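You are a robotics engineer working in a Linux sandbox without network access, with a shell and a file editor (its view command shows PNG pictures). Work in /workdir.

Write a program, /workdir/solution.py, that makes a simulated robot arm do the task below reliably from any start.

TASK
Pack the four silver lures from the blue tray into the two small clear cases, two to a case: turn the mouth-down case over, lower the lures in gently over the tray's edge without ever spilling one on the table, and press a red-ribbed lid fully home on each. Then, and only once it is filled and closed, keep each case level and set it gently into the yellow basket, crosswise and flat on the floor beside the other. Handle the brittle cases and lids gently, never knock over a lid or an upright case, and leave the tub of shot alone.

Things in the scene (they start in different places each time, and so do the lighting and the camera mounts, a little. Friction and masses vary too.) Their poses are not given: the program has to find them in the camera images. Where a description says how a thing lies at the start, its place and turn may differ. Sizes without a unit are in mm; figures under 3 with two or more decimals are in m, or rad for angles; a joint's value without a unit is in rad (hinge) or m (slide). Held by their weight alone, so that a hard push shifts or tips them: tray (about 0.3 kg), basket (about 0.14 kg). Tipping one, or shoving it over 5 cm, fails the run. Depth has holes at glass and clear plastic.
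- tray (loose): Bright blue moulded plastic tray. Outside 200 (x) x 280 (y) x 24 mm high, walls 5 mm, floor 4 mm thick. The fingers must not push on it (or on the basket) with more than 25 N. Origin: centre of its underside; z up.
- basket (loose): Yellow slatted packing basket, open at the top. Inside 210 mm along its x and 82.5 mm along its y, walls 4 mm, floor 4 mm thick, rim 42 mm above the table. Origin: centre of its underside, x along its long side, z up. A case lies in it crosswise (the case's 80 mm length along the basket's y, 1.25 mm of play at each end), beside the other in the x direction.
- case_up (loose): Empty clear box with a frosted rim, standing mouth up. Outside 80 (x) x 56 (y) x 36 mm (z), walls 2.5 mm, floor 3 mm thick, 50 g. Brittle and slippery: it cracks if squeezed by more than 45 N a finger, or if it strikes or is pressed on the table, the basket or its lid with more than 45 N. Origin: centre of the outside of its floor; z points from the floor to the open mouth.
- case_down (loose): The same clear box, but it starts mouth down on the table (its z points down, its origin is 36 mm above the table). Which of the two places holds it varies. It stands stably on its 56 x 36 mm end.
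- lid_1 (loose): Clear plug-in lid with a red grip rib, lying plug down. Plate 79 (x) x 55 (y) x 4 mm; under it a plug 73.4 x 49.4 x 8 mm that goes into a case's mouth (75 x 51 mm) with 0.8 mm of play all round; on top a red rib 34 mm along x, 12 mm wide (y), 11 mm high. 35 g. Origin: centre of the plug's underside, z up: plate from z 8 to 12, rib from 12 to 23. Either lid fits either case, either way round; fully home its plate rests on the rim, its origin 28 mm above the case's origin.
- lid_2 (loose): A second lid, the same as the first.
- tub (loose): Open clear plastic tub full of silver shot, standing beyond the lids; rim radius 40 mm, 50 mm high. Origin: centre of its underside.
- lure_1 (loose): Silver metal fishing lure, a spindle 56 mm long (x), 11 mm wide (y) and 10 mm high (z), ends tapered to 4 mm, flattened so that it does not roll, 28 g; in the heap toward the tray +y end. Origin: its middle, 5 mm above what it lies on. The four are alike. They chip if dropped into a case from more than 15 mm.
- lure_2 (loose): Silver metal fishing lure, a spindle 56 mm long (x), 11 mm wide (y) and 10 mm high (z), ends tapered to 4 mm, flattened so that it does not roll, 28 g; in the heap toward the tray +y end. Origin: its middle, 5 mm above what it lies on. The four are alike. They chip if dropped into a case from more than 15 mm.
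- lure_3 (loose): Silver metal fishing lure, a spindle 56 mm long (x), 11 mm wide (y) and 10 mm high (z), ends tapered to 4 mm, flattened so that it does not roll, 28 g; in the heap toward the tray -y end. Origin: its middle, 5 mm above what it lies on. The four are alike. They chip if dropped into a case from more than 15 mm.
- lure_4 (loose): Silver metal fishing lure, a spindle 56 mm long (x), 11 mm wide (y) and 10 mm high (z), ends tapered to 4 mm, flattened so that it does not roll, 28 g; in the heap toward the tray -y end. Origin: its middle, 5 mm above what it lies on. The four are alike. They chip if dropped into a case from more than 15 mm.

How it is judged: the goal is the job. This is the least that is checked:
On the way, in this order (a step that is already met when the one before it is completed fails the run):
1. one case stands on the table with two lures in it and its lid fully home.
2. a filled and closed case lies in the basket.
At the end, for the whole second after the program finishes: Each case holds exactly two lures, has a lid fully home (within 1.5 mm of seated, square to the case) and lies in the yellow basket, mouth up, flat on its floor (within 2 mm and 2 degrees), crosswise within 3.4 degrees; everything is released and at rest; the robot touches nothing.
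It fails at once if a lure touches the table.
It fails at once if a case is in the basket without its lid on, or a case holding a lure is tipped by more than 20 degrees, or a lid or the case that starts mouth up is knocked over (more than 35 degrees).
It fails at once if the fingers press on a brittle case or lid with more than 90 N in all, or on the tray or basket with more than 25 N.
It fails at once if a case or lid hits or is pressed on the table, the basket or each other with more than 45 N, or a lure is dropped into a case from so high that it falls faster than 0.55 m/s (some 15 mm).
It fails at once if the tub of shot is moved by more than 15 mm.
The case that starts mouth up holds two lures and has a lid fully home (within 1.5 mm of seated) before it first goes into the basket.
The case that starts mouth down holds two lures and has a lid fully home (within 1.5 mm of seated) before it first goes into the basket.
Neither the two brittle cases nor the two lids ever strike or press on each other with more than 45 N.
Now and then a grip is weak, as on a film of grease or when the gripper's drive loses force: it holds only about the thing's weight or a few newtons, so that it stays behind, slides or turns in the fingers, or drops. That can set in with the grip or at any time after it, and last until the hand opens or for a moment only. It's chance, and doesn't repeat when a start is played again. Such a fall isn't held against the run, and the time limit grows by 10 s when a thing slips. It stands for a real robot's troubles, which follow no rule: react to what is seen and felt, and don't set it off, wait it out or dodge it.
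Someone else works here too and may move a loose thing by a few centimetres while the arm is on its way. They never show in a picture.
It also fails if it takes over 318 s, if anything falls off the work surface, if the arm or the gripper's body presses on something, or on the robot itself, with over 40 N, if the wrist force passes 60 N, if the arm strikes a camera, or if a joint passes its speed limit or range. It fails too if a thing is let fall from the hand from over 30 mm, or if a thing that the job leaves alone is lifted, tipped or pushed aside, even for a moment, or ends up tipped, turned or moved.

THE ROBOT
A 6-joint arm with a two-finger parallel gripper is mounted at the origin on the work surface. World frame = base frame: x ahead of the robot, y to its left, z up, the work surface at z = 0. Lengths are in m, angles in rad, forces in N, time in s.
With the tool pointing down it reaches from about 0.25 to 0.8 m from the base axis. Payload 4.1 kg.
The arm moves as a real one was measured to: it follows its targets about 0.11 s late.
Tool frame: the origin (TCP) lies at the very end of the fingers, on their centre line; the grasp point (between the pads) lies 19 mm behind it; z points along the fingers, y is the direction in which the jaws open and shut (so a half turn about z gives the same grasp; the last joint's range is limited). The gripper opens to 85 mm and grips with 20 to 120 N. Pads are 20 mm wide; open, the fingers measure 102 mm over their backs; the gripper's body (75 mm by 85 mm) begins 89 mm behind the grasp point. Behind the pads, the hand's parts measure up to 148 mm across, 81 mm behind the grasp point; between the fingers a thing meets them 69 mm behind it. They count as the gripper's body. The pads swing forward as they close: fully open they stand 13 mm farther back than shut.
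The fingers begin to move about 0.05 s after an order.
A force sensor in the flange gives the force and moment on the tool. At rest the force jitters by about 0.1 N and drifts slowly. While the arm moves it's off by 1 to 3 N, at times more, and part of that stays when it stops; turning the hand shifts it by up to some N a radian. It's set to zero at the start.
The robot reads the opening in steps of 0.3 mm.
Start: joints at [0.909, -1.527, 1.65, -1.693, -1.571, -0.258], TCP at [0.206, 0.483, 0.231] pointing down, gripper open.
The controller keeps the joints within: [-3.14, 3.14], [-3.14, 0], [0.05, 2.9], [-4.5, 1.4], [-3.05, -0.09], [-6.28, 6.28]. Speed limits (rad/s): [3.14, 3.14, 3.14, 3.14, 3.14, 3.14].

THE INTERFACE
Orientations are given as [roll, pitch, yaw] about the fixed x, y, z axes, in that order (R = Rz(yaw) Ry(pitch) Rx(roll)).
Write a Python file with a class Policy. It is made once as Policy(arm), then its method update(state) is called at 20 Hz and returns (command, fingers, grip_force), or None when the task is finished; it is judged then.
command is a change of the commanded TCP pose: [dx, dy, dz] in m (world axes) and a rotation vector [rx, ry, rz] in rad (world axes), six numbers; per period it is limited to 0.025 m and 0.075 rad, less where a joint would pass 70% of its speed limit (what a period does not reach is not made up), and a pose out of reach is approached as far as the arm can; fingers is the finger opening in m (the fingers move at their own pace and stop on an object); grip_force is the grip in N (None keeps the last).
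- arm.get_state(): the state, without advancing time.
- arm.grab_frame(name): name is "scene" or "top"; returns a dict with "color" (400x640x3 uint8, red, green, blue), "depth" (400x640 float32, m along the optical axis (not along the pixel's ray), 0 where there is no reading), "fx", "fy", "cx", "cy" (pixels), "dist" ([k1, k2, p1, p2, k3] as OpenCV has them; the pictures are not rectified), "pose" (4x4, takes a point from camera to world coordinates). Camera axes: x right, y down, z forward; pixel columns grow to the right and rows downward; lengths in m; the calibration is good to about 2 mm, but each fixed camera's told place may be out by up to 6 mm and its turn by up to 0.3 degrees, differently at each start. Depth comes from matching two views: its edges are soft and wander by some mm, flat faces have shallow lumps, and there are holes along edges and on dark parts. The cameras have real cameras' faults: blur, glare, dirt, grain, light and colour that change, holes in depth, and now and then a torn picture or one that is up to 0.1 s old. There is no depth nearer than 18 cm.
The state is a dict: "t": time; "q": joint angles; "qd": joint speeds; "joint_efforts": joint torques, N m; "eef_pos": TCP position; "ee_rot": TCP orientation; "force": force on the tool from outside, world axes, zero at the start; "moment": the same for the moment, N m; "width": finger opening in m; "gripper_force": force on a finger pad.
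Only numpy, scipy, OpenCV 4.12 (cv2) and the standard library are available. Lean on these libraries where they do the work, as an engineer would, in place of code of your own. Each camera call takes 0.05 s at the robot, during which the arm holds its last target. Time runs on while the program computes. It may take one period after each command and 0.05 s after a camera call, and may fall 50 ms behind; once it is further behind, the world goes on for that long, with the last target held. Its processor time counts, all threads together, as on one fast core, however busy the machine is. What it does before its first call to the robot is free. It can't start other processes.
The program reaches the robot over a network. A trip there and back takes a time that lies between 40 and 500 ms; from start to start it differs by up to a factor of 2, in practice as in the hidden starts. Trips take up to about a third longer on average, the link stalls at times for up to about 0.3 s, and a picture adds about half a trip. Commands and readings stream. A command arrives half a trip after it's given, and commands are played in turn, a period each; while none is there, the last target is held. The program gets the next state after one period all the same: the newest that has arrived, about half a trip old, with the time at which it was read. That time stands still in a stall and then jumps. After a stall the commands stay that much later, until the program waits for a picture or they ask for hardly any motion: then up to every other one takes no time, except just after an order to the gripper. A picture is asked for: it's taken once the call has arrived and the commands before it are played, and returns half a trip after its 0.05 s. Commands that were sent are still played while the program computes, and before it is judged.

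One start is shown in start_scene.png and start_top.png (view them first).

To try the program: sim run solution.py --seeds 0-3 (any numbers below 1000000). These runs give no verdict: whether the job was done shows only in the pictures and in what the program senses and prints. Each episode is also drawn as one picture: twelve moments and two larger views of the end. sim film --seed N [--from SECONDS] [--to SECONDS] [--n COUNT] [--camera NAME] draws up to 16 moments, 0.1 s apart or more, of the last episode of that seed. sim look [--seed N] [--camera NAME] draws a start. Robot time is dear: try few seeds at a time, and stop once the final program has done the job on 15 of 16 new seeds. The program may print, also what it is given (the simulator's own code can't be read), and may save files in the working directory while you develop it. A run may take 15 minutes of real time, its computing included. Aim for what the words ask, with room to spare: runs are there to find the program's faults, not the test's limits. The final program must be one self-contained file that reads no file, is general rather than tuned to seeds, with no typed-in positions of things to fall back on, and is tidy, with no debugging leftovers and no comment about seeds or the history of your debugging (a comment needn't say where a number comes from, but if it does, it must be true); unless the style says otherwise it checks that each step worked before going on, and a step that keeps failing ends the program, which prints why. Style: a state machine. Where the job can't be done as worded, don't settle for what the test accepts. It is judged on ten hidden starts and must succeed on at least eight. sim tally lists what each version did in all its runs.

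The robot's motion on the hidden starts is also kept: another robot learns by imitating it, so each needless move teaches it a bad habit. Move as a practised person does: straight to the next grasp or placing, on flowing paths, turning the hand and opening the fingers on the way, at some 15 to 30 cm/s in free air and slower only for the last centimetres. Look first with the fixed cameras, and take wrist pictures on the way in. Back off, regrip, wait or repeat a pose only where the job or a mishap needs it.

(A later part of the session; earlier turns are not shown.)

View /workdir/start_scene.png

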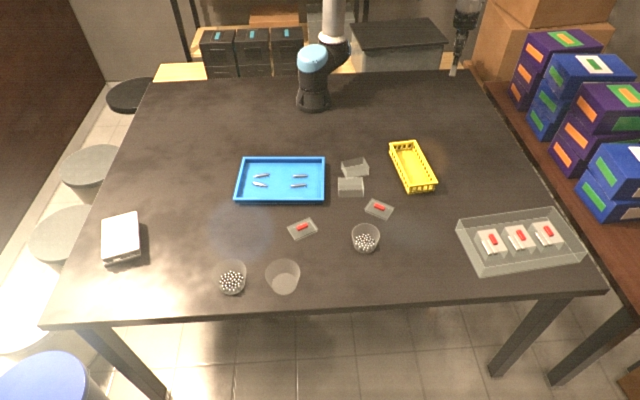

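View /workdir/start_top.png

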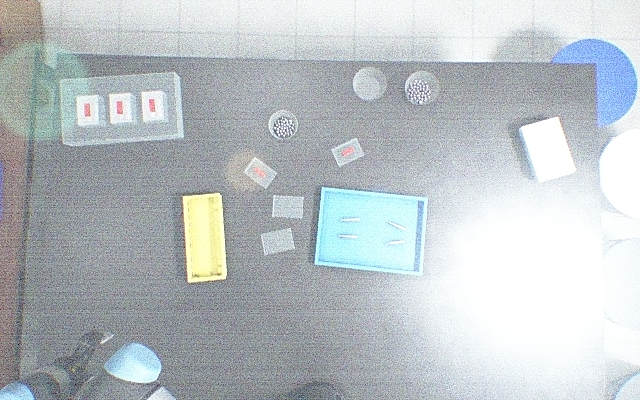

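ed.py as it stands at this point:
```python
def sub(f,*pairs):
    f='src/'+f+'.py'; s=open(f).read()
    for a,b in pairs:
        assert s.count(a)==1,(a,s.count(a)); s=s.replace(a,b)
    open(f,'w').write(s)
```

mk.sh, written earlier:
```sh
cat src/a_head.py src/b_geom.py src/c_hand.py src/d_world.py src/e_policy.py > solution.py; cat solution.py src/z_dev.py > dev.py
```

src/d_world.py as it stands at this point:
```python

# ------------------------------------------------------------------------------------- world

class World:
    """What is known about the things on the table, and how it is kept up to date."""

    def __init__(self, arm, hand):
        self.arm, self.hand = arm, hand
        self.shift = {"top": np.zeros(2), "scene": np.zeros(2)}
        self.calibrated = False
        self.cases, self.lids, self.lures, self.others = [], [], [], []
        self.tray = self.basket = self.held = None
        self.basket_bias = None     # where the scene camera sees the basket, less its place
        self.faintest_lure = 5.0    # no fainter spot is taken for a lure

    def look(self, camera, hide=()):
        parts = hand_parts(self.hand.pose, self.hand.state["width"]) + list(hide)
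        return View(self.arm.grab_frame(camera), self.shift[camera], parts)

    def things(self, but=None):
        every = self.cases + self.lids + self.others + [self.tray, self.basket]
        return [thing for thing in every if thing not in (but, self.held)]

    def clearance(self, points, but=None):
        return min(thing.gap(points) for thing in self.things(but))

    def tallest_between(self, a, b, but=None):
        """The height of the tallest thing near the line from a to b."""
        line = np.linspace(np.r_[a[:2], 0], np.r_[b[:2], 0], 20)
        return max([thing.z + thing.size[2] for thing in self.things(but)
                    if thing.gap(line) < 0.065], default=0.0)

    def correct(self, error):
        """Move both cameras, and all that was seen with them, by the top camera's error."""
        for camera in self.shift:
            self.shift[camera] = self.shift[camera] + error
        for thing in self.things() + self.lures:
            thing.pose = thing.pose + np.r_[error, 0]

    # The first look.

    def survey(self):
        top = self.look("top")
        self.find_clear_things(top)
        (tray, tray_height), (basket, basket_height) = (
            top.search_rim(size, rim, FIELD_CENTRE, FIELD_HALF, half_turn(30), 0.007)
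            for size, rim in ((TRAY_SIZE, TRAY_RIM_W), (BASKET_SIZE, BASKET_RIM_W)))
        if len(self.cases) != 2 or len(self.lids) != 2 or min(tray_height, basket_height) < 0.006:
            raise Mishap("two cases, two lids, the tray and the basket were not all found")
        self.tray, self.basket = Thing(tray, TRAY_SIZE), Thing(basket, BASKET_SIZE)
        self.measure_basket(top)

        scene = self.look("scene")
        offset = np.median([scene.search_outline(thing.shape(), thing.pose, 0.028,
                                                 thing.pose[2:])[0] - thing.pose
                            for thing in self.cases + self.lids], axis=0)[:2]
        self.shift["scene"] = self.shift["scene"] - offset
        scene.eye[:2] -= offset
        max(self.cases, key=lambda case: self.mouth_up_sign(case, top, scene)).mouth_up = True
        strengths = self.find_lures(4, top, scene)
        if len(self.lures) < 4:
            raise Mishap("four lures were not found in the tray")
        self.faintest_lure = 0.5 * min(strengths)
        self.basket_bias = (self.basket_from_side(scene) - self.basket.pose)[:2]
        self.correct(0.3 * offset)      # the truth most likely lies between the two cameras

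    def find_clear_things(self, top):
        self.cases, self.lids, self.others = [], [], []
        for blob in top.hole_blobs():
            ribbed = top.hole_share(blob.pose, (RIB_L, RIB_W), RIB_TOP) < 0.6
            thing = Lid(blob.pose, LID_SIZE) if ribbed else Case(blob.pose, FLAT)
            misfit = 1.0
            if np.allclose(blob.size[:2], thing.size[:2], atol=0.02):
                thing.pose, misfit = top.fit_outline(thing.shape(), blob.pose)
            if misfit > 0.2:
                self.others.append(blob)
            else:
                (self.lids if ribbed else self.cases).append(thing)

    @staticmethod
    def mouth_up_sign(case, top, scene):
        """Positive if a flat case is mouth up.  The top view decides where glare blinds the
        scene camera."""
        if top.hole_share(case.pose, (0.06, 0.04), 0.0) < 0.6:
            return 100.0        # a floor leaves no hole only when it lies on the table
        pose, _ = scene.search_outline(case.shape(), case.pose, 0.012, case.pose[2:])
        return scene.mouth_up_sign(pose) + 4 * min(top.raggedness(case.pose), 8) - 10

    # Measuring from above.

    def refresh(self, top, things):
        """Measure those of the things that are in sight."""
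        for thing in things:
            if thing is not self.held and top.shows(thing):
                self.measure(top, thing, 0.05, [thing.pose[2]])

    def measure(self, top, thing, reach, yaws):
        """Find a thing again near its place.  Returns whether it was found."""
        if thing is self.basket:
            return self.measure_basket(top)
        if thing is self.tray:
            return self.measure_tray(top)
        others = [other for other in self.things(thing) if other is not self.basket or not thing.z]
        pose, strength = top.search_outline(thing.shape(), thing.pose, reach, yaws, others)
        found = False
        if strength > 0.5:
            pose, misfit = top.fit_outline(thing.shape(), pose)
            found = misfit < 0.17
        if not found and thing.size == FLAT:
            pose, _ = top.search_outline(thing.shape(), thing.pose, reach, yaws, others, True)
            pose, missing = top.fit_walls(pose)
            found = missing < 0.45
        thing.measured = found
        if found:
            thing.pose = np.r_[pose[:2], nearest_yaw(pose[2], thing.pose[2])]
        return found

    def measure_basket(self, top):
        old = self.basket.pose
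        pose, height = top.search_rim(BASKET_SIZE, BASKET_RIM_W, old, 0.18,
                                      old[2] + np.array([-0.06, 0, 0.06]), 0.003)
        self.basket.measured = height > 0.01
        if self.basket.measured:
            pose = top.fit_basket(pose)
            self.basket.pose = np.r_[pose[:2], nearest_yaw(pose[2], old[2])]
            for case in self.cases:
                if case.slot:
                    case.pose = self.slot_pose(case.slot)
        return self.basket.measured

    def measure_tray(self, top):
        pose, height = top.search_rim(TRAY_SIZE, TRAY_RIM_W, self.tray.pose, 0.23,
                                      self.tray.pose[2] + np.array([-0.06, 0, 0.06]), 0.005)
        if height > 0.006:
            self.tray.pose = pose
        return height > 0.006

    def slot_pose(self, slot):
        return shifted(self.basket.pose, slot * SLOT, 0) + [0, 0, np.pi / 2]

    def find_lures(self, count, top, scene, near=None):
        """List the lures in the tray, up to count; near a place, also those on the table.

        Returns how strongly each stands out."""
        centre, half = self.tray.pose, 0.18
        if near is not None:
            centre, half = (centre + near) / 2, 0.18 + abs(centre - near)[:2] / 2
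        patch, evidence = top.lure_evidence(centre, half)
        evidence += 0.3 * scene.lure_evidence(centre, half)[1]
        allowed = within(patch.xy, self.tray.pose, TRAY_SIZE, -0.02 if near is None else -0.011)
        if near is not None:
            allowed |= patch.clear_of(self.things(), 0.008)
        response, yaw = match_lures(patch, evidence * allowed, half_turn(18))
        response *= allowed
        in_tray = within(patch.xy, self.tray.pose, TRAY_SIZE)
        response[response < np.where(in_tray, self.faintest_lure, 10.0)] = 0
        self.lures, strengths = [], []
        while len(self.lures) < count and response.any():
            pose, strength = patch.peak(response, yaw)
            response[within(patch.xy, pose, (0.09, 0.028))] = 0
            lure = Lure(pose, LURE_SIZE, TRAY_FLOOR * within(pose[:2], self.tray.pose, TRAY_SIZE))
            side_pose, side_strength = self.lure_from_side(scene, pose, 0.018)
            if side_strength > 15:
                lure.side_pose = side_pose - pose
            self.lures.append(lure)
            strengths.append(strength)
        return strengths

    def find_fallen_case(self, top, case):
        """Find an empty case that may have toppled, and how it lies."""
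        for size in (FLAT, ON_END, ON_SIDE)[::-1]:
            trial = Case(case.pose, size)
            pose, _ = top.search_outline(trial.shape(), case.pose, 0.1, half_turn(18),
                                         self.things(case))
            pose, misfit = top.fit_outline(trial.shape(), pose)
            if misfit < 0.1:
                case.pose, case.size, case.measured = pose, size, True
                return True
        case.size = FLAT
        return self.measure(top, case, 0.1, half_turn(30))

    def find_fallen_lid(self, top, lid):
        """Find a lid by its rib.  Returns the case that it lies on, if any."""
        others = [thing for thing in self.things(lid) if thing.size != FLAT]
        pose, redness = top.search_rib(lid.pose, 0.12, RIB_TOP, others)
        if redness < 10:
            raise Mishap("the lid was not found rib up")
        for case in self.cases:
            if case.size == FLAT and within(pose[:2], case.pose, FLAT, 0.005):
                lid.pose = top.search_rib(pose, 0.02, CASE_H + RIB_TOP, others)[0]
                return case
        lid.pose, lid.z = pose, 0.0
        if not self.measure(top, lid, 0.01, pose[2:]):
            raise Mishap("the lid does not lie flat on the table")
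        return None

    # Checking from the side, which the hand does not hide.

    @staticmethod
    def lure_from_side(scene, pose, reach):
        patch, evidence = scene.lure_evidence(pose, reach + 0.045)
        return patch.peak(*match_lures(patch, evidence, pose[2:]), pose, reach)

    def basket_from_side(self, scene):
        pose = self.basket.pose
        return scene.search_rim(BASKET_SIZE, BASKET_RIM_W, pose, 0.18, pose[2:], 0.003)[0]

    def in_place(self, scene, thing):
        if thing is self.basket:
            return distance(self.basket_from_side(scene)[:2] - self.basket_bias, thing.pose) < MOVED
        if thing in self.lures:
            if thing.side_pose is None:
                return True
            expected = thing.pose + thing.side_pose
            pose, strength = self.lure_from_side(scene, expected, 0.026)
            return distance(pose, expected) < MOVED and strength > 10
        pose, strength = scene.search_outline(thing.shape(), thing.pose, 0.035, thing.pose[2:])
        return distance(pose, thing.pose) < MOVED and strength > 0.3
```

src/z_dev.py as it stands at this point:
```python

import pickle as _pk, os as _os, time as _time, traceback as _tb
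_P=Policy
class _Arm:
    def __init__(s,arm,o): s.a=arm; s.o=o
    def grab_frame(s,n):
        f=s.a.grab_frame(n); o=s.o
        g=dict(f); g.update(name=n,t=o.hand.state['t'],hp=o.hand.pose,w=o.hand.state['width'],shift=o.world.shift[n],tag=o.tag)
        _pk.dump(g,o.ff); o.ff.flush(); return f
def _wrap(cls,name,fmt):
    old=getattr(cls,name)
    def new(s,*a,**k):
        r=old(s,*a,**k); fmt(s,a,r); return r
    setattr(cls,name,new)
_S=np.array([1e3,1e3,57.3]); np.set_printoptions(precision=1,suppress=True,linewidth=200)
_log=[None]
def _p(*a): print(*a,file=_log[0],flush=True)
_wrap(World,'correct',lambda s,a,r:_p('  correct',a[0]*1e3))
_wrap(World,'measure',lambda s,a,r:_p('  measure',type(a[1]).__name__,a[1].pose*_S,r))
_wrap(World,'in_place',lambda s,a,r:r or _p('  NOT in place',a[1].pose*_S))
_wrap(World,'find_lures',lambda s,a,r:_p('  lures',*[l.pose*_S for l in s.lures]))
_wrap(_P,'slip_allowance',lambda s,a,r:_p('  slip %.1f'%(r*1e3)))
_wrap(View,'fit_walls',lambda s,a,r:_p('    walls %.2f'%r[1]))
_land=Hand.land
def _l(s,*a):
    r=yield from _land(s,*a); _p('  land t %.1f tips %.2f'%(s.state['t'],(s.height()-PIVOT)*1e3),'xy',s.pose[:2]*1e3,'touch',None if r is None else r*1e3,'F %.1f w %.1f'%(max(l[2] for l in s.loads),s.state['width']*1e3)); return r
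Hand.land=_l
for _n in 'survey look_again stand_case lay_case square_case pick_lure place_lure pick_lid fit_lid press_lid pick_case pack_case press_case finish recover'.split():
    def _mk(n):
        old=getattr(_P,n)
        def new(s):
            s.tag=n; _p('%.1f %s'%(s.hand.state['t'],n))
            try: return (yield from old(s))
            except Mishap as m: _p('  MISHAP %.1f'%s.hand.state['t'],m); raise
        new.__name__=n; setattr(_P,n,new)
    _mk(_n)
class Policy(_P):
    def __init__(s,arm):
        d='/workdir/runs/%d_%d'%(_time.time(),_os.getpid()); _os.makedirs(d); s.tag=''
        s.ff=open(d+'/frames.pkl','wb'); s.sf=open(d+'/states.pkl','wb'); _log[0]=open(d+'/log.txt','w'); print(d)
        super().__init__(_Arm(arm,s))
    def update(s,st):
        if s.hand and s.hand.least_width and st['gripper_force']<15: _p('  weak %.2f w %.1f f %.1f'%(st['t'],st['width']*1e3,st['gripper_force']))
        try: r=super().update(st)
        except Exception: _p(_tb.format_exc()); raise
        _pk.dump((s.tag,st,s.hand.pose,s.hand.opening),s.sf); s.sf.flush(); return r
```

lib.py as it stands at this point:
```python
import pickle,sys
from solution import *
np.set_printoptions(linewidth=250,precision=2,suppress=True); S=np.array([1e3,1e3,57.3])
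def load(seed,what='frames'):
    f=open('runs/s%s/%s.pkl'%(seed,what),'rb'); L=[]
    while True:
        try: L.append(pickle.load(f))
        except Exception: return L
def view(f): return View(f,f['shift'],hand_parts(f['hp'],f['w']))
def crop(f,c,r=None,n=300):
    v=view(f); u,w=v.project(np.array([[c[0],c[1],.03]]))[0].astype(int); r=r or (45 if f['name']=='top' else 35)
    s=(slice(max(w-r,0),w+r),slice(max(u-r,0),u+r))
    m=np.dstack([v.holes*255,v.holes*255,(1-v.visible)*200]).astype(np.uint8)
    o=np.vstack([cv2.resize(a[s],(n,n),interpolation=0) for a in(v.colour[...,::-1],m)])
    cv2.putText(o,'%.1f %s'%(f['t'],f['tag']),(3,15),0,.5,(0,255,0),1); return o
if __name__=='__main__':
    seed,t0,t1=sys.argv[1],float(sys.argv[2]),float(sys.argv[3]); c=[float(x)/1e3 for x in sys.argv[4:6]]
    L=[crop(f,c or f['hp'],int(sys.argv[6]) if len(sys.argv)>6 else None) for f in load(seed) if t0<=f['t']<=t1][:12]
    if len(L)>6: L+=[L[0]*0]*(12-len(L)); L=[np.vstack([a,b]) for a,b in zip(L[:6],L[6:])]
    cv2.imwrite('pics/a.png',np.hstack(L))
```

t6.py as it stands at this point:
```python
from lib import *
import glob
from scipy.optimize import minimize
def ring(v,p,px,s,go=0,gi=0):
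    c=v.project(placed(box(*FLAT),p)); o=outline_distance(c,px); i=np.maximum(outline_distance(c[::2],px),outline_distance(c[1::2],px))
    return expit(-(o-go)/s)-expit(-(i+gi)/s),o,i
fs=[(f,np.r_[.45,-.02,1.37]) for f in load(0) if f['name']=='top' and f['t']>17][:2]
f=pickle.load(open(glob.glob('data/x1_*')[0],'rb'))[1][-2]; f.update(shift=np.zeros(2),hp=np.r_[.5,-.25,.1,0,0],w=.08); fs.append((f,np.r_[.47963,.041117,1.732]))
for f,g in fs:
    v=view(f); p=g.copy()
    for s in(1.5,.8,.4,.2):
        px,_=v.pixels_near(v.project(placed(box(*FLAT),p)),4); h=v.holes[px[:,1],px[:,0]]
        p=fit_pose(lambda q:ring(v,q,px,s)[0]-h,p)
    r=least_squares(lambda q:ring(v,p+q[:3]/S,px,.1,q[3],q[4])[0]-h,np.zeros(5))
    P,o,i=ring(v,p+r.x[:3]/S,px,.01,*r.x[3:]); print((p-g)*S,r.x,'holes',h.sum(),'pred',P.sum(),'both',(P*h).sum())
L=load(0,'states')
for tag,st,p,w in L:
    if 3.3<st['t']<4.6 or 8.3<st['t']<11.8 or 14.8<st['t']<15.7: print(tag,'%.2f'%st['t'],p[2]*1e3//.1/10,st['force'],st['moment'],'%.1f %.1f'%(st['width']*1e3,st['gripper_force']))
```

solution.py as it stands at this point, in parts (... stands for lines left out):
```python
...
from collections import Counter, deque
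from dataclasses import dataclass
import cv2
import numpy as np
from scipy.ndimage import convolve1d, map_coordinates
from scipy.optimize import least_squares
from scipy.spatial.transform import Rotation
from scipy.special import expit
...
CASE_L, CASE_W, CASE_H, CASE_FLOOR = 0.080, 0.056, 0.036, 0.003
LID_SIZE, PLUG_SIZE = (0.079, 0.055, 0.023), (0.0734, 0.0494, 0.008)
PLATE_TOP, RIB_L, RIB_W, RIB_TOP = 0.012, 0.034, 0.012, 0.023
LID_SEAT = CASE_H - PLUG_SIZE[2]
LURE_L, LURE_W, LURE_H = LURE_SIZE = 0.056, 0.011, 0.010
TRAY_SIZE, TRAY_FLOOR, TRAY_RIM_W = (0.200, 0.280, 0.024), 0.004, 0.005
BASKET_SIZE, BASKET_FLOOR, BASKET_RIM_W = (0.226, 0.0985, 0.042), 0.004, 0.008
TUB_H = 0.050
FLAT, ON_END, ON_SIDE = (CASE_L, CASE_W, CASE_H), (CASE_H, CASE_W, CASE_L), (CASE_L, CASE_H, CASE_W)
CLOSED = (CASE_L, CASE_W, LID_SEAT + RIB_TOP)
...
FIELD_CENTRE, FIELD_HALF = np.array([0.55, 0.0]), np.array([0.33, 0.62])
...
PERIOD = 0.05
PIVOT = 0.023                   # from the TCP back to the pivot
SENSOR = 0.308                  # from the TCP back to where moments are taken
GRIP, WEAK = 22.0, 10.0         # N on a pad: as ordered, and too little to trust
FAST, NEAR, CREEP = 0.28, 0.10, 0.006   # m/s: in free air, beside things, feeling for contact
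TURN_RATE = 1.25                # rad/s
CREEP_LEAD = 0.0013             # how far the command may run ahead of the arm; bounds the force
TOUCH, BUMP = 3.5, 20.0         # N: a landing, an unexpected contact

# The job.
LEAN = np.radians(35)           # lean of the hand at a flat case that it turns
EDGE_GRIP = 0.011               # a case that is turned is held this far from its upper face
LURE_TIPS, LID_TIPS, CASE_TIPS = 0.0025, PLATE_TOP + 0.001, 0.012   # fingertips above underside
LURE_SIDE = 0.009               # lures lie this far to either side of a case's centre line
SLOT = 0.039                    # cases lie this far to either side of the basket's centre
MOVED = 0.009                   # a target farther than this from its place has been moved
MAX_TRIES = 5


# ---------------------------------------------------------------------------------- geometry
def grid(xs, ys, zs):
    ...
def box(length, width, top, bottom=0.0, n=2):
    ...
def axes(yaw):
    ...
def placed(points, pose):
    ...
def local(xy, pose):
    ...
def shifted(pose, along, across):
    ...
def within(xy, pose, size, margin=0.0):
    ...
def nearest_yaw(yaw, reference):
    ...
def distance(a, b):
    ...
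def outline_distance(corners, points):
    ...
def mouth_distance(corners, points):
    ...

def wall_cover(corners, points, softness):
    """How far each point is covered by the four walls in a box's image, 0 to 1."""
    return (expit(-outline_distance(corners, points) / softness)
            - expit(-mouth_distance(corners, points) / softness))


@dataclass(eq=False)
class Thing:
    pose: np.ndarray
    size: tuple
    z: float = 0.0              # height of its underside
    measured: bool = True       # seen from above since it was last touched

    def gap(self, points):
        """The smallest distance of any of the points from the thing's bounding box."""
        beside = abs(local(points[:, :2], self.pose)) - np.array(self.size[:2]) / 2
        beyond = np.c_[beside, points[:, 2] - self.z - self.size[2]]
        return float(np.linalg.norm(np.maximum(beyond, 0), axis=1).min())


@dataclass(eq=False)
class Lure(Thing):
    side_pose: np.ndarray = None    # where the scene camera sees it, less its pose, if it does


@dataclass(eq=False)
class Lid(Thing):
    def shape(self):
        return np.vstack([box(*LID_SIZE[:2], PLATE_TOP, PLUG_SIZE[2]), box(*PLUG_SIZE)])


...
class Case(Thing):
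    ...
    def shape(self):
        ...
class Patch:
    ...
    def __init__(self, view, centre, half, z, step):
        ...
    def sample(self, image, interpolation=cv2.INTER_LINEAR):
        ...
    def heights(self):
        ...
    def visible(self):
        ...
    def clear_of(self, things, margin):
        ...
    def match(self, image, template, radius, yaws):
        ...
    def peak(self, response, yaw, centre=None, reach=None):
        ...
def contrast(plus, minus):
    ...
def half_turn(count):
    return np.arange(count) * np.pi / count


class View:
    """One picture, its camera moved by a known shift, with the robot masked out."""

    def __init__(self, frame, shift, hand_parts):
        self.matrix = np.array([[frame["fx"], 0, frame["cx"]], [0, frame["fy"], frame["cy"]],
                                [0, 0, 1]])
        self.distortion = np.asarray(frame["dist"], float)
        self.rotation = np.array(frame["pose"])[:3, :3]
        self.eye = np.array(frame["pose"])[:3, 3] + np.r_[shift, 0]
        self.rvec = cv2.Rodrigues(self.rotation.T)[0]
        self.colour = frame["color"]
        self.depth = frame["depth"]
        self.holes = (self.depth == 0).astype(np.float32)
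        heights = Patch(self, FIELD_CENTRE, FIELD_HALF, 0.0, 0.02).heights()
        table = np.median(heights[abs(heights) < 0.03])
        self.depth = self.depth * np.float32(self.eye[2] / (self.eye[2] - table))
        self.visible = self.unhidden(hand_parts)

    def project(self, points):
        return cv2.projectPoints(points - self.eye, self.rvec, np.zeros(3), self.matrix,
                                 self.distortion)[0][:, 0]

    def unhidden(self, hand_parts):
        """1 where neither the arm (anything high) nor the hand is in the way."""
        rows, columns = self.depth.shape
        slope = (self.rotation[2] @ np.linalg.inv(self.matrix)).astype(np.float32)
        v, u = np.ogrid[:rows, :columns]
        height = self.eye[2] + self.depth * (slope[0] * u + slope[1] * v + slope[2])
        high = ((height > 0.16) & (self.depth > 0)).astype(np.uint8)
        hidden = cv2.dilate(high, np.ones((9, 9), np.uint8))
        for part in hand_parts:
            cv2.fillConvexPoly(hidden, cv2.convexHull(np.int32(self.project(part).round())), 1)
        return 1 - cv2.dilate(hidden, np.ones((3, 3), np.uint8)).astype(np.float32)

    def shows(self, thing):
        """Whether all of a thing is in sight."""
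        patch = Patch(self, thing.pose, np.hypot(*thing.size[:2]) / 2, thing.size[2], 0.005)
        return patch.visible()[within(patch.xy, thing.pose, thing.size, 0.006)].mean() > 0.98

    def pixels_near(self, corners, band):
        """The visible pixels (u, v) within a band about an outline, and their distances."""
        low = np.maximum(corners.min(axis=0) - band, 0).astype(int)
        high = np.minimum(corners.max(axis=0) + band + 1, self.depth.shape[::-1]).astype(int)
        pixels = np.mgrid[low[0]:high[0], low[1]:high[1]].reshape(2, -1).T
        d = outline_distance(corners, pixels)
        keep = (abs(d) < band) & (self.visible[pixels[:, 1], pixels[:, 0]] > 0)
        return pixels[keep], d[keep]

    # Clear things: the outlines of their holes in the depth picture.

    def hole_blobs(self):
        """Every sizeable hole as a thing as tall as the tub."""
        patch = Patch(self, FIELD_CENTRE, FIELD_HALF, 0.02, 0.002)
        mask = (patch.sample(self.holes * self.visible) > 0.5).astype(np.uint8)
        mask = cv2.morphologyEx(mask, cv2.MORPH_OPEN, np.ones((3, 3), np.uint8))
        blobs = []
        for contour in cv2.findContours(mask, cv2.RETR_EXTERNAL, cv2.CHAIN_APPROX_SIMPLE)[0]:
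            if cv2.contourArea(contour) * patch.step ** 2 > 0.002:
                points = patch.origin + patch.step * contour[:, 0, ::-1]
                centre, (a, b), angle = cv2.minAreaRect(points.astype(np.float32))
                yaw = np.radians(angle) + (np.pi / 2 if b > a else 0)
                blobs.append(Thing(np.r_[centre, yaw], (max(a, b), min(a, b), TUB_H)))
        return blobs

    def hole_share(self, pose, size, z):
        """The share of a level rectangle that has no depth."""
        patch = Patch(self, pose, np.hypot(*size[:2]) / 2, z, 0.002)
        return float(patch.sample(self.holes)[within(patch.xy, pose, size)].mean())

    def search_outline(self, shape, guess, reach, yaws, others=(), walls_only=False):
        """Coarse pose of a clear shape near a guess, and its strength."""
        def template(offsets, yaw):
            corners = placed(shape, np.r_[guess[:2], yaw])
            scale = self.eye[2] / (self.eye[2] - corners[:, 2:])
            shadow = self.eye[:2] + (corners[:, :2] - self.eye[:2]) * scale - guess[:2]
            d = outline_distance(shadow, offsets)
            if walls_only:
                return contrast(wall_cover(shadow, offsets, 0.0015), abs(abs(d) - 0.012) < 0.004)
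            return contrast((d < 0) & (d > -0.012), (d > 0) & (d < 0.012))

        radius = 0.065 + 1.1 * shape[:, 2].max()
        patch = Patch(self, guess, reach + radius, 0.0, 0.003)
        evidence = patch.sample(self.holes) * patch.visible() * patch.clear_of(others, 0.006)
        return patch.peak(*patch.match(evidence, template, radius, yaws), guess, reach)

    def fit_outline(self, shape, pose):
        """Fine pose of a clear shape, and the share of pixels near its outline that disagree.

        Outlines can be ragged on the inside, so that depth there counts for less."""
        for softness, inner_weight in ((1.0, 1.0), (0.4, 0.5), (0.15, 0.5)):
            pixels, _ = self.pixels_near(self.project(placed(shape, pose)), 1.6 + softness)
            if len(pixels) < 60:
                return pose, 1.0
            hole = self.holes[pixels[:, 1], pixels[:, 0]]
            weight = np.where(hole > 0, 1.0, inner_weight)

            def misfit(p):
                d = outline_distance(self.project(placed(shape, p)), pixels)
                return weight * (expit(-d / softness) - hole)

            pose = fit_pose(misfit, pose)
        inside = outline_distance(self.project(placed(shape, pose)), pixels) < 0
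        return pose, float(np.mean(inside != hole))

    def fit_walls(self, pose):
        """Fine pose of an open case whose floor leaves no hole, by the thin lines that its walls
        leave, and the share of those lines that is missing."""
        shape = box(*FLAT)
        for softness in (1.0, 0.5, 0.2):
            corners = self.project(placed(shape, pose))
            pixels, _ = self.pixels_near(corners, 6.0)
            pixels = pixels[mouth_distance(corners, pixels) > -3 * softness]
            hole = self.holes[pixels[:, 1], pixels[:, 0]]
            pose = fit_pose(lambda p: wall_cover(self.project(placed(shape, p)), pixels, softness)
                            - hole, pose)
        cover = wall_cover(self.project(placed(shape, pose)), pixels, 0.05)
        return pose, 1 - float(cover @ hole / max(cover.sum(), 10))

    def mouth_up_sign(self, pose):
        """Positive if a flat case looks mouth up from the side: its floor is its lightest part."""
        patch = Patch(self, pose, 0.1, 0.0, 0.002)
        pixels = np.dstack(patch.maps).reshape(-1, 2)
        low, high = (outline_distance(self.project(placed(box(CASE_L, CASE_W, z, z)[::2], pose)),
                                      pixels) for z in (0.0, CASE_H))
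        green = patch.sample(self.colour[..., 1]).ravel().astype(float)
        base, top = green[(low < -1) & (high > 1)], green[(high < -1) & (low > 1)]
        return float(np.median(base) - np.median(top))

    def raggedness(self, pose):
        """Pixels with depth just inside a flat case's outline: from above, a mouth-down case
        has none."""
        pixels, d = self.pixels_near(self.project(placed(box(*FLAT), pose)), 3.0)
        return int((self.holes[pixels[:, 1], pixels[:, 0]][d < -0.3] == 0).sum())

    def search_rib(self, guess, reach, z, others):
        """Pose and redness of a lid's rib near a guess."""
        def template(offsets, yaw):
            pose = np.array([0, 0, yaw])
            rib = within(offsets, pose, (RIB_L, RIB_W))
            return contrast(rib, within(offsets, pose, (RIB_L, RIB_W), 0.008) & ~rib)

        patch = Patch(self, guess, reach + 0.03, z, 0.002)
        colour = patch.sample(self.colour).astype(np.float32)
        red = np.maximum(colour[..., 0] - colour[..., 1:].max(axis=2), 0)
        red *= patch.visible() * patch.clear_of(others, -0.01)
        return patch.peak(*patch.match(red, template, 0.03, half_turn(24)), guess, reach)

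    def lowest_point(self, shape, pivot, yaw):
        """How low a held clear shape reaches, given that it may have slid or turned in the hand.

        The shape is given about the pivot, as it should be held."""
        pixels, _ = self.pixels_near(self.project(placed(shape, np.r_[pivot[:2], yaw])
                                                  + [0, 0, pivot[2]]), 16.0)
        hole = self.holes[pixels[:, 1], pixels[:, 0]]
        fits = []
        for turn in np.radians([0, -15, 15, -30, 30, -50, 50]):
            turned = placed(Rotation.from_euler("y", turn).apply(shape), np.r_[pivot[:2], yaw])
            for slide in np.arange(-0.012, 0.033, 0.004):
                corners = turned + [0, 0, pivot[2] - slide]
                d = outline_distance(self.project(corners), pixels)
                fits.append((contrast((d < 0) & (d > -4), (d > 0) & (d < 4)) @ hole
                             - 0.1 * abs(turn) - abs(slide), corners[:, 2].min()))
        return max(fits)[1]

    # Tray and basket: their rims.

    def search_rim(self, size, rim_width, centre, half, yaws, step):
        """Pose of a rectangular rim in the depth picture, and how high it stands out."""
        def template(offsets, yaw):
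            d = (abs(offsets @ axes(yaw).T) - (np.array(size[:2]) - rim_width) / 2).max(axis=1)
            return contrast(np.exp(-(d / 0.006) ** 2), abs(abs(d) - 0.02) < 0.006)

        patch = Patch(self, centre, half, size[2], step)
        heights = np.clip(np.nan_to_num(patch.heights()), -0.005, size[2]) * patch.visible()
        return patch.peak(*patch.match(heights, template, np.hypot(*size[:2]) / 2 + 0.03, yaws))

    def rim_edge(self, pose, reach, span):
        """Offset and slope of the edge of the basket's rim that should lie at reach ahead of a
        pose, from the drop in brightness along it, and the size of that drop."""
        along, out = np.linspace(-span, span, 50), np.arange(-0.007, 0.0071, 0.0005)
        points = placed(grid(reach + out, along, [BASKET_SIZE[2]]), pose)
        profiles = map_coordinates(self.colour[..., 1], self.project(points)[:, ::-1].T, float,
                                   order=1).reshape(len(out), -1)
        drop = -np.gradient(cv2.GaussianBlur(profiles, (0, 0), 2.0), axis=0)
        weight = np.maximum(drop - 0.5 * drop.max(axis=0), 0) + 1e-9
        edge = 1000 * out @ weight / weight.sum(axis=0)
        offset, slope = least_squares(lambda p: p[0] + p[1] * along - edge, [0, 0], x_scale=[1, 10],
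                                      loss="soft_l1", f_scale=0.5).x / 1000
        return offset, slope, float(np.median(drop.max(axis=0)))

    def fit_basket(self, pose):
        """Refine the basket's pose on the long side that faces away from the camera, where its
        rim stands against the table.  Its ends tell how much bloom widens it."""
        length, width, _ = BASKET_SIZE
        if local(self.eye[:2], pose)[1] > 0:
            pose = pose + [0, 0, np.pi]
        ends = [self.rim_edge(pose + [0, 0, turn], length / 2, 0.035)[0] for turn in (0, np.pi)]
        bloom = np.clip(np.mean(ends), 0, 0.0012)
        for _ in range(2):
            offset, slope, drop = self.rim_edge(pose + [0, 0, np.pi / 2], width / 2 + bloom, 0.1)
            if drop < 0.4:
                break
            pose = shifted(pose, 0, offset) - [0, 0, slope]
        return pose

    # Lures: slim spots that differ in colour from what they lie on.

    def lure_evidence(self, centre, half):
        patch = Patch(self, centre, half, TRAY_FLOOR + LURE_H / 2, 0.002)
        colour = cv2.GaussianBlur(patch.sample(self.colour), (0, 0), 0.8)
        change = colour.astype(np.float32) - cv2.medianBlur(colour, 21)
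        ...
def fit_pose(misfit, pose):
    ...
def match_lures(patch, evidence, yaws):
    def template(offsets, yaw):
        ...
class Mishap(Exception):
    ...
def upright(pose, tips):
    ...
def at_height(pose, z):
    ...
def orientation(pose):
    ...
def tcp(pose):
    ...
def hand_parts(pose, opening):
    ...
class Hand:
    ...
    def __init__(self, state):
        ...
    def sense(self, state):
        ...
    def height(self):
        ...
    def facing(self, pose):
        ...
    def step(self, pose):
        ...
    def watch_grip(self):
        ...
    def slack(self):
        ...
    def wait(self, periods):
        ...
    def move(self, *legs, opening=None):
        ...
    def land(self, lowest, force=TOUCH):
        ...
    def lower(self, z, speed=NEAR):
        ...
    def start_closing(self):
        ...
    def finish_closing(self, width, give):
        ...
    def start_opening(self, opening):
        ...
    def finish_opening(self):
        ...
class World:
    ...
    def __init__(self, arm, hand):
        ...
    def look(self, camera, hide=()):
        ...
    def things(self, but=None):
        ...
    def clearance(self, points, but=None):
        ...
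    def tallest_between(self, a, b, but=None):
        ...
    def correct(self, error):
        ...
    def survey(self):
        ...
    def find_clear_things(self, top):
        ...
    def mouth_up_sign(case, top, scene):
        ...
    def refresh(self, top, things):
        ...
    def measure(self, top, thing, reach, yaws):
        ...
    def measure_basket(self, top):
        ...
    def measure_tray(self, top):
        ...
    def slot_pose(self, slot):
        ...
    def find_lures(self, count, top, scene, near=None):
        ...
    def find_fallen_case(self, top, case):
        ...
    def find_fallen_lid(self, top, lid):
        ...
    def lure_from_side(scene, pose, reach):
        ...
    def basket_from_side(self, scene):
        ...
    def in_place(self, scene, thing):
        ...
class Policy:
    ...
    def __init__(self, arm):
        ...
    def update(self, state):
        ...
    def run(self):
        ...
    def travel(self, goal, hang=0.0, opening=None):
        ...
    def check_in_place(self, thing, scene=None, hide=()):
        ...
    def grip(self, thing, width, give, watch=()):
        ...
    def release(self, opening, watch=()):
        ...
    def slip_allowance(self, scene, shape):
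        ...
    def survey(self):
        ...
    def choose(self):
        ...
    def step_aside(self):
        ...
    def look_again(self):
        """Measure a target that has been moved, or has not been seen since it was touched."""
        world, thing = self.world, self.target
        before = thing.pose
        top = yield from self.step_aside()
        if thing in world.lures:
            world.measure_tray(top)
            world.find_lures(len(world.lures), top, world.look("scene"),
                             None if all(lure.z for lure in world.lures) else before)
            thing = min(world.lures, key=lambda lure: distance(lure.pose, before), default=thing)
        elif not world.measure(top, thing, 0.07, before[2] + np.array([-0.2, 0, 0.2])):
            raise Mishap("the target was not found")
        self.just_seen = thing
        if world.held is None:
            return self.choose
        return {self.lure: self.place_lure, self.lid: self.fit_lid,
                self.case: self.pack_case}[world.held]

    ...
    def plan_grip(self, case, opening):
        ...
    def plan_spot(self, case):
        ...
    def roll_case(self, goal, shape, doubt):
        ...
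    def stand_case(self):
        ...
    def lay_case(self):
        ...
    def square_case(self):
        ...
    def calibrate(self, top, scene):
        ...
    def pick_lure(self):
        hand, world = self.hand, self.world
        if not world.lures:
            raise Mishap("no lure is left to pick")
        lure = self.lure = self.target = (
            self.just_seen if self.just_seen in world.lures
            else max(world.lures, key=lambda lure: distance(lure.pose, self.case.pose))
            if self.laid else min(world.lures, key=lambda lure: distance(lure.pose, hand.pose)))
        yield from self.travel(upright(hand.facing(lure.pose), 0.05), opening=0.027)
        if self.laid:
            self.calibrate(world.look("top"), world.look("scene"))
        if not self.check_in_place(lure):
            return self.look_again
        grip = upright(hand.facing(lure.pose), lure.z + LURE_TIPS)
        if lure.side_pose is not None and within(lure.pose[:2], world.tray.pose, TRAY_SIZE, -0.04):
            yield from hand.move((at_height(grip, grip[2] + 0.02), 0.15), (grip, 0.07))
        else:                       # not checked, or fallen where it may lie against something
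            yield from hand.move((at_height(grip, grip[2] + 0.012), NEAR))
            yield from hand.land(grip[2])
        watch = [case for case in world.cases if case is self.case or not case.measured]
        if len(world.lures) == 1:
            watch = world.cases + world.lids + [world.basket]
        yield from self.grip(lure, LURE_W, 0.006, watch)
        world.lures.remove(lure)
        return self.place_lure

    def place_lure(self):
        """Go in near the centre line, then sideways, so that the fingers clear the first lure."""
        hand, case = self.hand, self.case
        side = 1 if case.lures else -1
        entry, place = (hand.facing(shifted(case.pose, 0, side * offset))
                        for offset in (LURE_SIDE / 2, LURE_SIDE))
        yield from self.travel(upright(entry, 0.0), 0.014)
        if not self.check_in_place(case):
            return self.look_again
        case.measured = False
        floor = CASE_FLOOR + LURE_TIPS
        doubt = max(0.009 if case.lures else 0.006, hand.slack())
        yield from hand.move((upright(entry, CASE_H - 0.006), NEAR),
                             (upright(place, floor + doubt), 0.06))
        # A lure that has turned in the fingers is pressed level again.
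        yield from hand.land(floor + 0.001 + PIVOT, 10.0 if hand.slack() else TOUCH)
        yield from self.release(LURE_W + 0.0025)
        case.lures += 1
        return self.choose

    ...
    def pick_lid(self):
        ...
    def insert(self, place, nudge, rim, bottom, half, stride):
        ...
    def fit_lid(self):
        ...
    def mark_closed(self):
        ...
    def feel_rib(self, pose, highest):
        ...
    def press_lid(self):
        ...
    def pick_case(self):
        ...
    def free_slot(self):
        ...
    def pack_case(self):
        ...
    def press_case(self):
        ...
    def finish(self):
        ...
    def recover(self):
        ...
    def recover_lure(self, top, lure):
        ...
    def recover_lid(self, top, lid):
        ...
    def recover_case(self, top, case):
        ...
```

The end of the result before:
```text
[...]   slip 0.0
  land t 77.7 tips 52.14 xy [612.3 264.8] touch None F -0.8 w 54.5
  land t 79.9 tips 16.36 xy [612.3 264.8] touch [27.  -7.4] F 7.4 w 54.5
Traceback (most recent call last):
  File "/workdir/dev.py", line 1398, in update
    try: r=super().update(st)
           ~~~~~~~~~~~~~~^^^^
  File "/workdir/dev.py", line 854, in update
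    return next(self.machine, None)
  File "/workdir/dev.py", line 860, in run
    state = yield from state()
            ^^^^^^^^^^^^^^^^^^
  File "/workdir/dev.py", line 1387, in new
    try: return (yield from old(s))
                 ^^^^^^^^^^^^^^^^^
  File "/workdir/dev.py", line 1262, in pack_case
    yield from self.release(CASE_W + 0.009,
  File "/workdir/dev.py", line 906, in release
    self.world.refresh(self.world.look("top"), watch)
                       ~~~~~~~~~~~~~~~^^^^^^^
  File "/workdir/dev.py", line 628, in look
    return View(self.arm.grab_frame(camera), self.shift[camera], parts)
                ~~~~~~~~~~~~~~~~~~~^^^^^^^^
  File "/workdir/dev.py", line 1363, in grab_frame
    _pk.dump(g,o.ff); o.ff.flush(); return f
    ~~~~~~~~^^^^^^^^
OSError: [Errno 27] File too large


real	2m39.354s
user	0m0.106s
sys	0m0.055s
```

```bash
cd /workdir; wc -l solution.py; python3 - <<'E'
from lib import *
F=load(4); L=[crop(f,(.52,-.28),45) for f in F if f['name']=='scene' and f['tag'] in('survey','pick_lure')][:9:2]
F=load(3); f=[f for f in F if f['name']=='scene' and f['tag']=='pack_case'][1]; L.append(crop(f,(.42,.38),50))
cv2.imwrite('pics/a.png',np.hstack(L))
for s,p in((3,[.4167,.3872,3.061]),(1,[.4183,.385,-.025]),(2,[.5465,.458,3.035])):
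  for f in load(s):
    if f['name']=='scene' and f['tag'] in('survey','pack_case'):
        v=view(f); p=np.array(p); r=v.search_rim(BASKET_SIZE,BASKET_RIM_W,p,.18,p[2:],.003); print(s,f['t'],(r[0]-p)*S,r[1],f['shift']*1e3)
E
```

View /workdir/pics/a.png

```text
1354 solution.py
3 0.0 [12. -9.  0.] 0.017288846895098686 [0. 0.]
3 58.9 [12. -9.  0.] 0.010634477250277996 [-2.05  1.77]
3 77.7917 [ 0. -3.  0.] 0.015075194649398327 [-2.05  1.77]
3 81.15 [ 6. -3.  0.] 0.015597011893987656 [-2.05  1.77]
1 0.0 [ 12. -12.   0.] 0.01742127165198326 [0. 0.]
1 56.8333 [ 9. -6.  0.] 0.013475260697305202 [-2.99  4.59]
1 75.05 [ 6. -3.  0.] 0.01582760363817215 [-2.99  4.59]
2 0.0 [3. 0. 0.] 0.01717309281229973 [0. 0.]
2 73.3917 [ 3. -6.  0.] 0.013407996855676174 [ 0.33 -6.35]
2 91.8 [ 3. -6.  0.] 0.01596313714981079 [ 0.33 -6.35]
```

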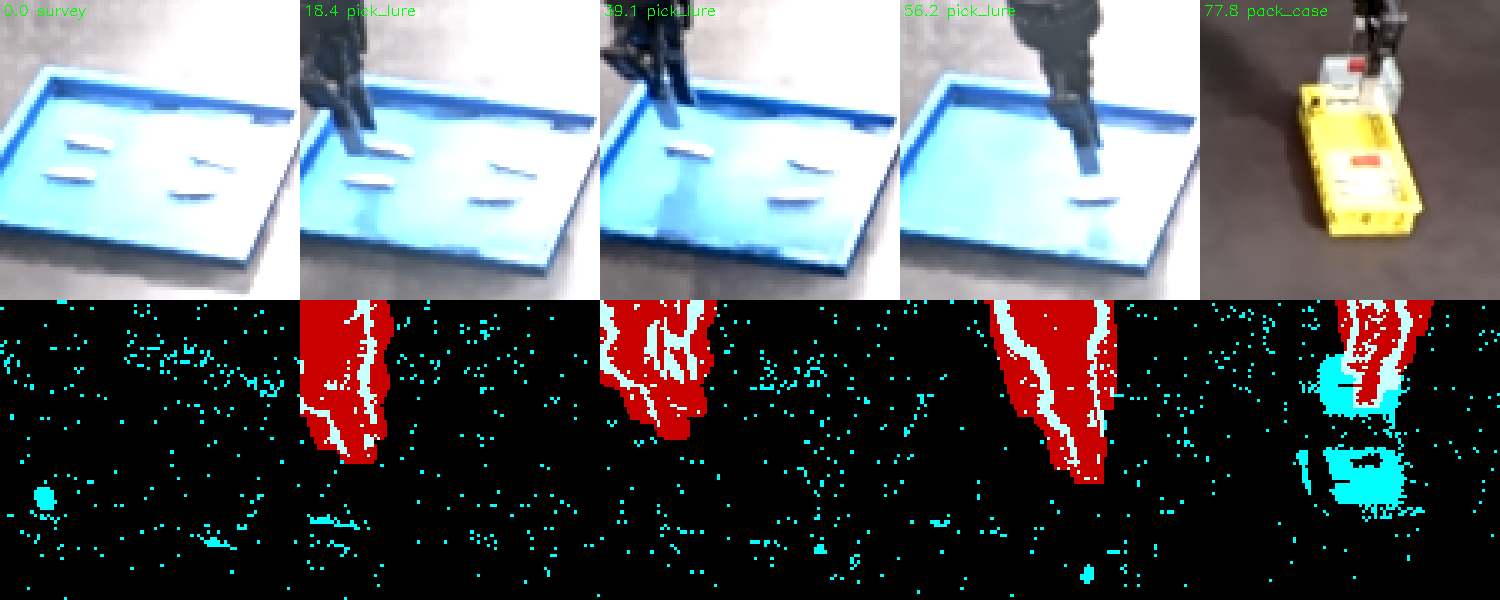

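```bash
cd /workdir; python3 - <<'E'
from ed import sub
sub('a_head',("LURE_SIDE = 0.009  ","LURE_SIDE = 0.0098 "))
sub('b_geom',('''@dataclass(eq=False)
class Lure(Thing):
    side_pose: np.ndarray = None    # where the scene camera sees it, less its pose, if it does


''',''),('''    measured: bool = True       # seen from above since it was last touched
''','''    measured: bool = True       # seen from above since it was last touched
    portrait: np.ndarray = None     # an opaque thing's edges as the scene camera saw them
'''),('''    # Lures: slim''','''    def edges(self, thing, margin):
        """Plan of the colour gradients about a thing."""
        half = abs(axes(thing.pose[2])).T @ np.array(thing.size[:2]) / 2 + 0.008
        step = 0.002
        patch = Patch(self, thing.pose, (np.ceil(half / step) + round(margin / step) - 0.5) * step,
                      thing.z + thing.size[2] / 2, step)
        colour = cv2.GaussianBlur(patch.sample(self.colour).astype(np.float32), (0, 0), 1.0)
        along_x, along_y = np.gradient(colour, axis=(0, 1))
        return np.dstack([along_x[..., [0, 2]], along_y[..., [0, 2]]]) * patch.visible()[..., None]

    def shift_since_portrait(self, thing, reach):
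        """How far a thing has moved since its portrait was taken, and how well that matches."""
        match = cv2.matchTemplate(np.float32(self.edges(thing, reach)), np.float32(thing.portrait),
                                  cv2.TM_CCORR_NORMED)
        _, best, _, cell = cv2.minMaxLoc(match)
        return float(np.linalg.norm(np.array(cell) * 0.002 - reach)), best

    # Lures: slim'''))
s=open('src/d_world.py').read()
a=s.index("    @staticmethod\n    def lure_from_side"); b=s.index("        pose, strength = scene.search_outline(thing.shape(), thing.pose, 0.035")
s=s[:a]+'''    def in_place(self, scene, thing):
        if thing.portrait is not None:
            shift, likeness = scene.shift_since_portrait(thing, 0.026)
            return shift < MOVED and likeness > 0.3
'''+s[b:]
s=s.replace("    def in_place(self, scene, thing):","    @staticmethod\n    def in_place(scene, thing):")
open('src/d_world.py','w').write(s)
sub('d_world',("        self.basket_bias = None     # where the scene camera sees the basket, less its place\n",""),
("        self.basket_bias = (self.basket_from_side(scene) - self.basket.pose)[:2]\n","        self.basket.portrait = scene.edges(self.basket, 0.0)\n"),
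("lure = Lure(pose","lure = Thing(pose"),
('''            side_pose, side_strength = self.lure_from_side(scene, pose, 0.018)
            if side_strength > 15:
                lure.side_pose = side_pose - pose
''','''            lure.portrait = scene.edges(lure, 0.0)
'''))
sub('e_policy',("lure.side_pose is not None and ",""),("# not checked, or fallen where it may lie against something","# a fallen lure may lie against something"),("LURE_W + 0.0025","LURE_W + 0.002"))
sub('z_dev',("_pk.dump(g,o.ff); o.ff.flush(); return f","g['depth']=(g['depth']*1e4).astype(np.uint16); o.n+=1; _pk.dump(g,open(o.d+'/f%03d.pkl'%o.n,'wb')); return f"),
("s.ff=open(d+'/frames.pkl','wb'); ","s.d=d; s.n=0; "),("_wrap(World,'in_place',lambda s,a,r:r or _p('  NOT in place',a[1].pose*_S))","_wrap(View,'shift_since_portrait',lambda s,a,r:_p('    portrait %.0f %.2f'%(r[0]*1e3,r[1])))\n_wrap(_P,'check_in_place',lambda s,a,r:r or _p('  NOT in place',a[0].pose*_S))"))
s=open('lib.py').read()
s=s.replace("    f=open('runs","""    import glob
    g=sorted(glob.glob('runs/s%s/f[0-9]*.pkl'%seed))
    if g and what=='frames':
        L=[pickle.load(open(p,'rb')) for p in g]
        for f in L: f['depth']=f['depth'].astype(np.float32)/1e4
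        return L
    f=open('runs""")
open('lib.py','w').write(s)
E
sh mk.sh; cat > t7.py <<'E'
from lib import *
for s in range(5):
    F=load(s)
    class A:
        def grab_frame(_,n): return F[n!='top']
    P=Policy(A()); P.update(dict(t=0,eef_pos=np.array([.206,.483,.231]),ee_rot=np.array([np.pi,0,1.167]),force=np.zeros(3),moment=np.zeros(3),width=.085,gripper_force=0)); w=P.world
    o=[];o2=[]
    for f in F:
        if f['name']=='scene' and f['tag'] in('pick_lure','pack_case','place_lure'):
            d=f['shift']-w.shift['scene']; v=View(f,w.shift['scene'],[p-np.r_[d,0] for p in hand_parts(f['hp'],f['w'])])
            th=w.basket if f['tag']=='pack_case' else min(w.lures,key=lambda l:distance(l.pose,f['hp']))
            if f['tag']=='place_lure': continue
            r=v.shift_since_portrait(th,.026); o.append('%s %.0f %.2f'%(f['tag'][5:],r[0]*1e3,r[1]))
            p=th.pose
            for dd in([.03,.02],[0,.035]):
                th.pose=p+np.r_[dd,0]; r=v.shift_since_portrait(th,.026); o2.append('%.0f/%.1f'%(r[0]*1e3,r[1]))
            th.pose=p
    print(s,o); print('    moved',*o2)
E
python3 t7.py
```

```text
0 ['lure 0 0.84', 'lure 0 0.84', 'lure 0 0.91', 'lure 0 0.93', 'lure 0 0.91', 'case 0 0.78', 'case 0 0.72']
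    moved 30/0.7 26/0.7 29/0.7 26/0.7 30/0.8 27/0.7 28/0.7 26/0.8 30/0.7 26/0.7 33/0.6 16/0.3 33/0.6 14/0.2
1 ['lure 0 0.86', 'lure 2 0.86', 'lure 0 0.94', 'lure 0 0.94', 'lure 0 0.92', 'case 0 0.79', 'case 0 0.80']
    moved 32/0.6 26/0.6 32/0.5 26/0.6 30/0.7 26/0.7 32/0.5 26/0.7 30/0.8 26/0.8 34/0.7 14/0.3 34/0.7 16/0.2
2 ['lure 0 0.97', 'lure 0 0.96', 'lure 0 0.92', 'lure 0 0.97', 'lure 0 0.97', 'case 0 0.80', 'case 0 0.80']
    moved 28/0.6 26/0.8 28/0.6 26/0.8 30/0.8 27/0.7 29/0.7 26/0.8 29/0.8 26/0.8 33/0.7 37/0.3 33/0.7 37/0.3
3 ['lure 0 0.98', 'lure 0 0.96', 'lure 0 0.97', 'lure 0 0.98', 'lure 0 0.94', 'case 0 0.79', 'case 0 0.81', 'case 0 0.80']
    moved 33/0.5 26/0.8 34/0.5 26/0.8 30/0.8 26/0.8 31/0.6 26/0.7 30/0.7 26/0.7 33/0.7 37/0.2 33/0.7 37/0.2 33/0.7 37/0.2
4 ['lure 0 0.96', 'lure 0 0.96', 'lure 0 0.95', 'lure 0 0.96', 'lure 2 0.89', 'lure 2 0.94', 'case 0 0.71']
    moved 28/0.7 26/0.8 28/0.7 26/0.8 30/0.7 26/0.6 30/0.8 26/0.7 29/0.5 26/0.6 29/0.5 26/0.8 33/0.7 12/0.1
```

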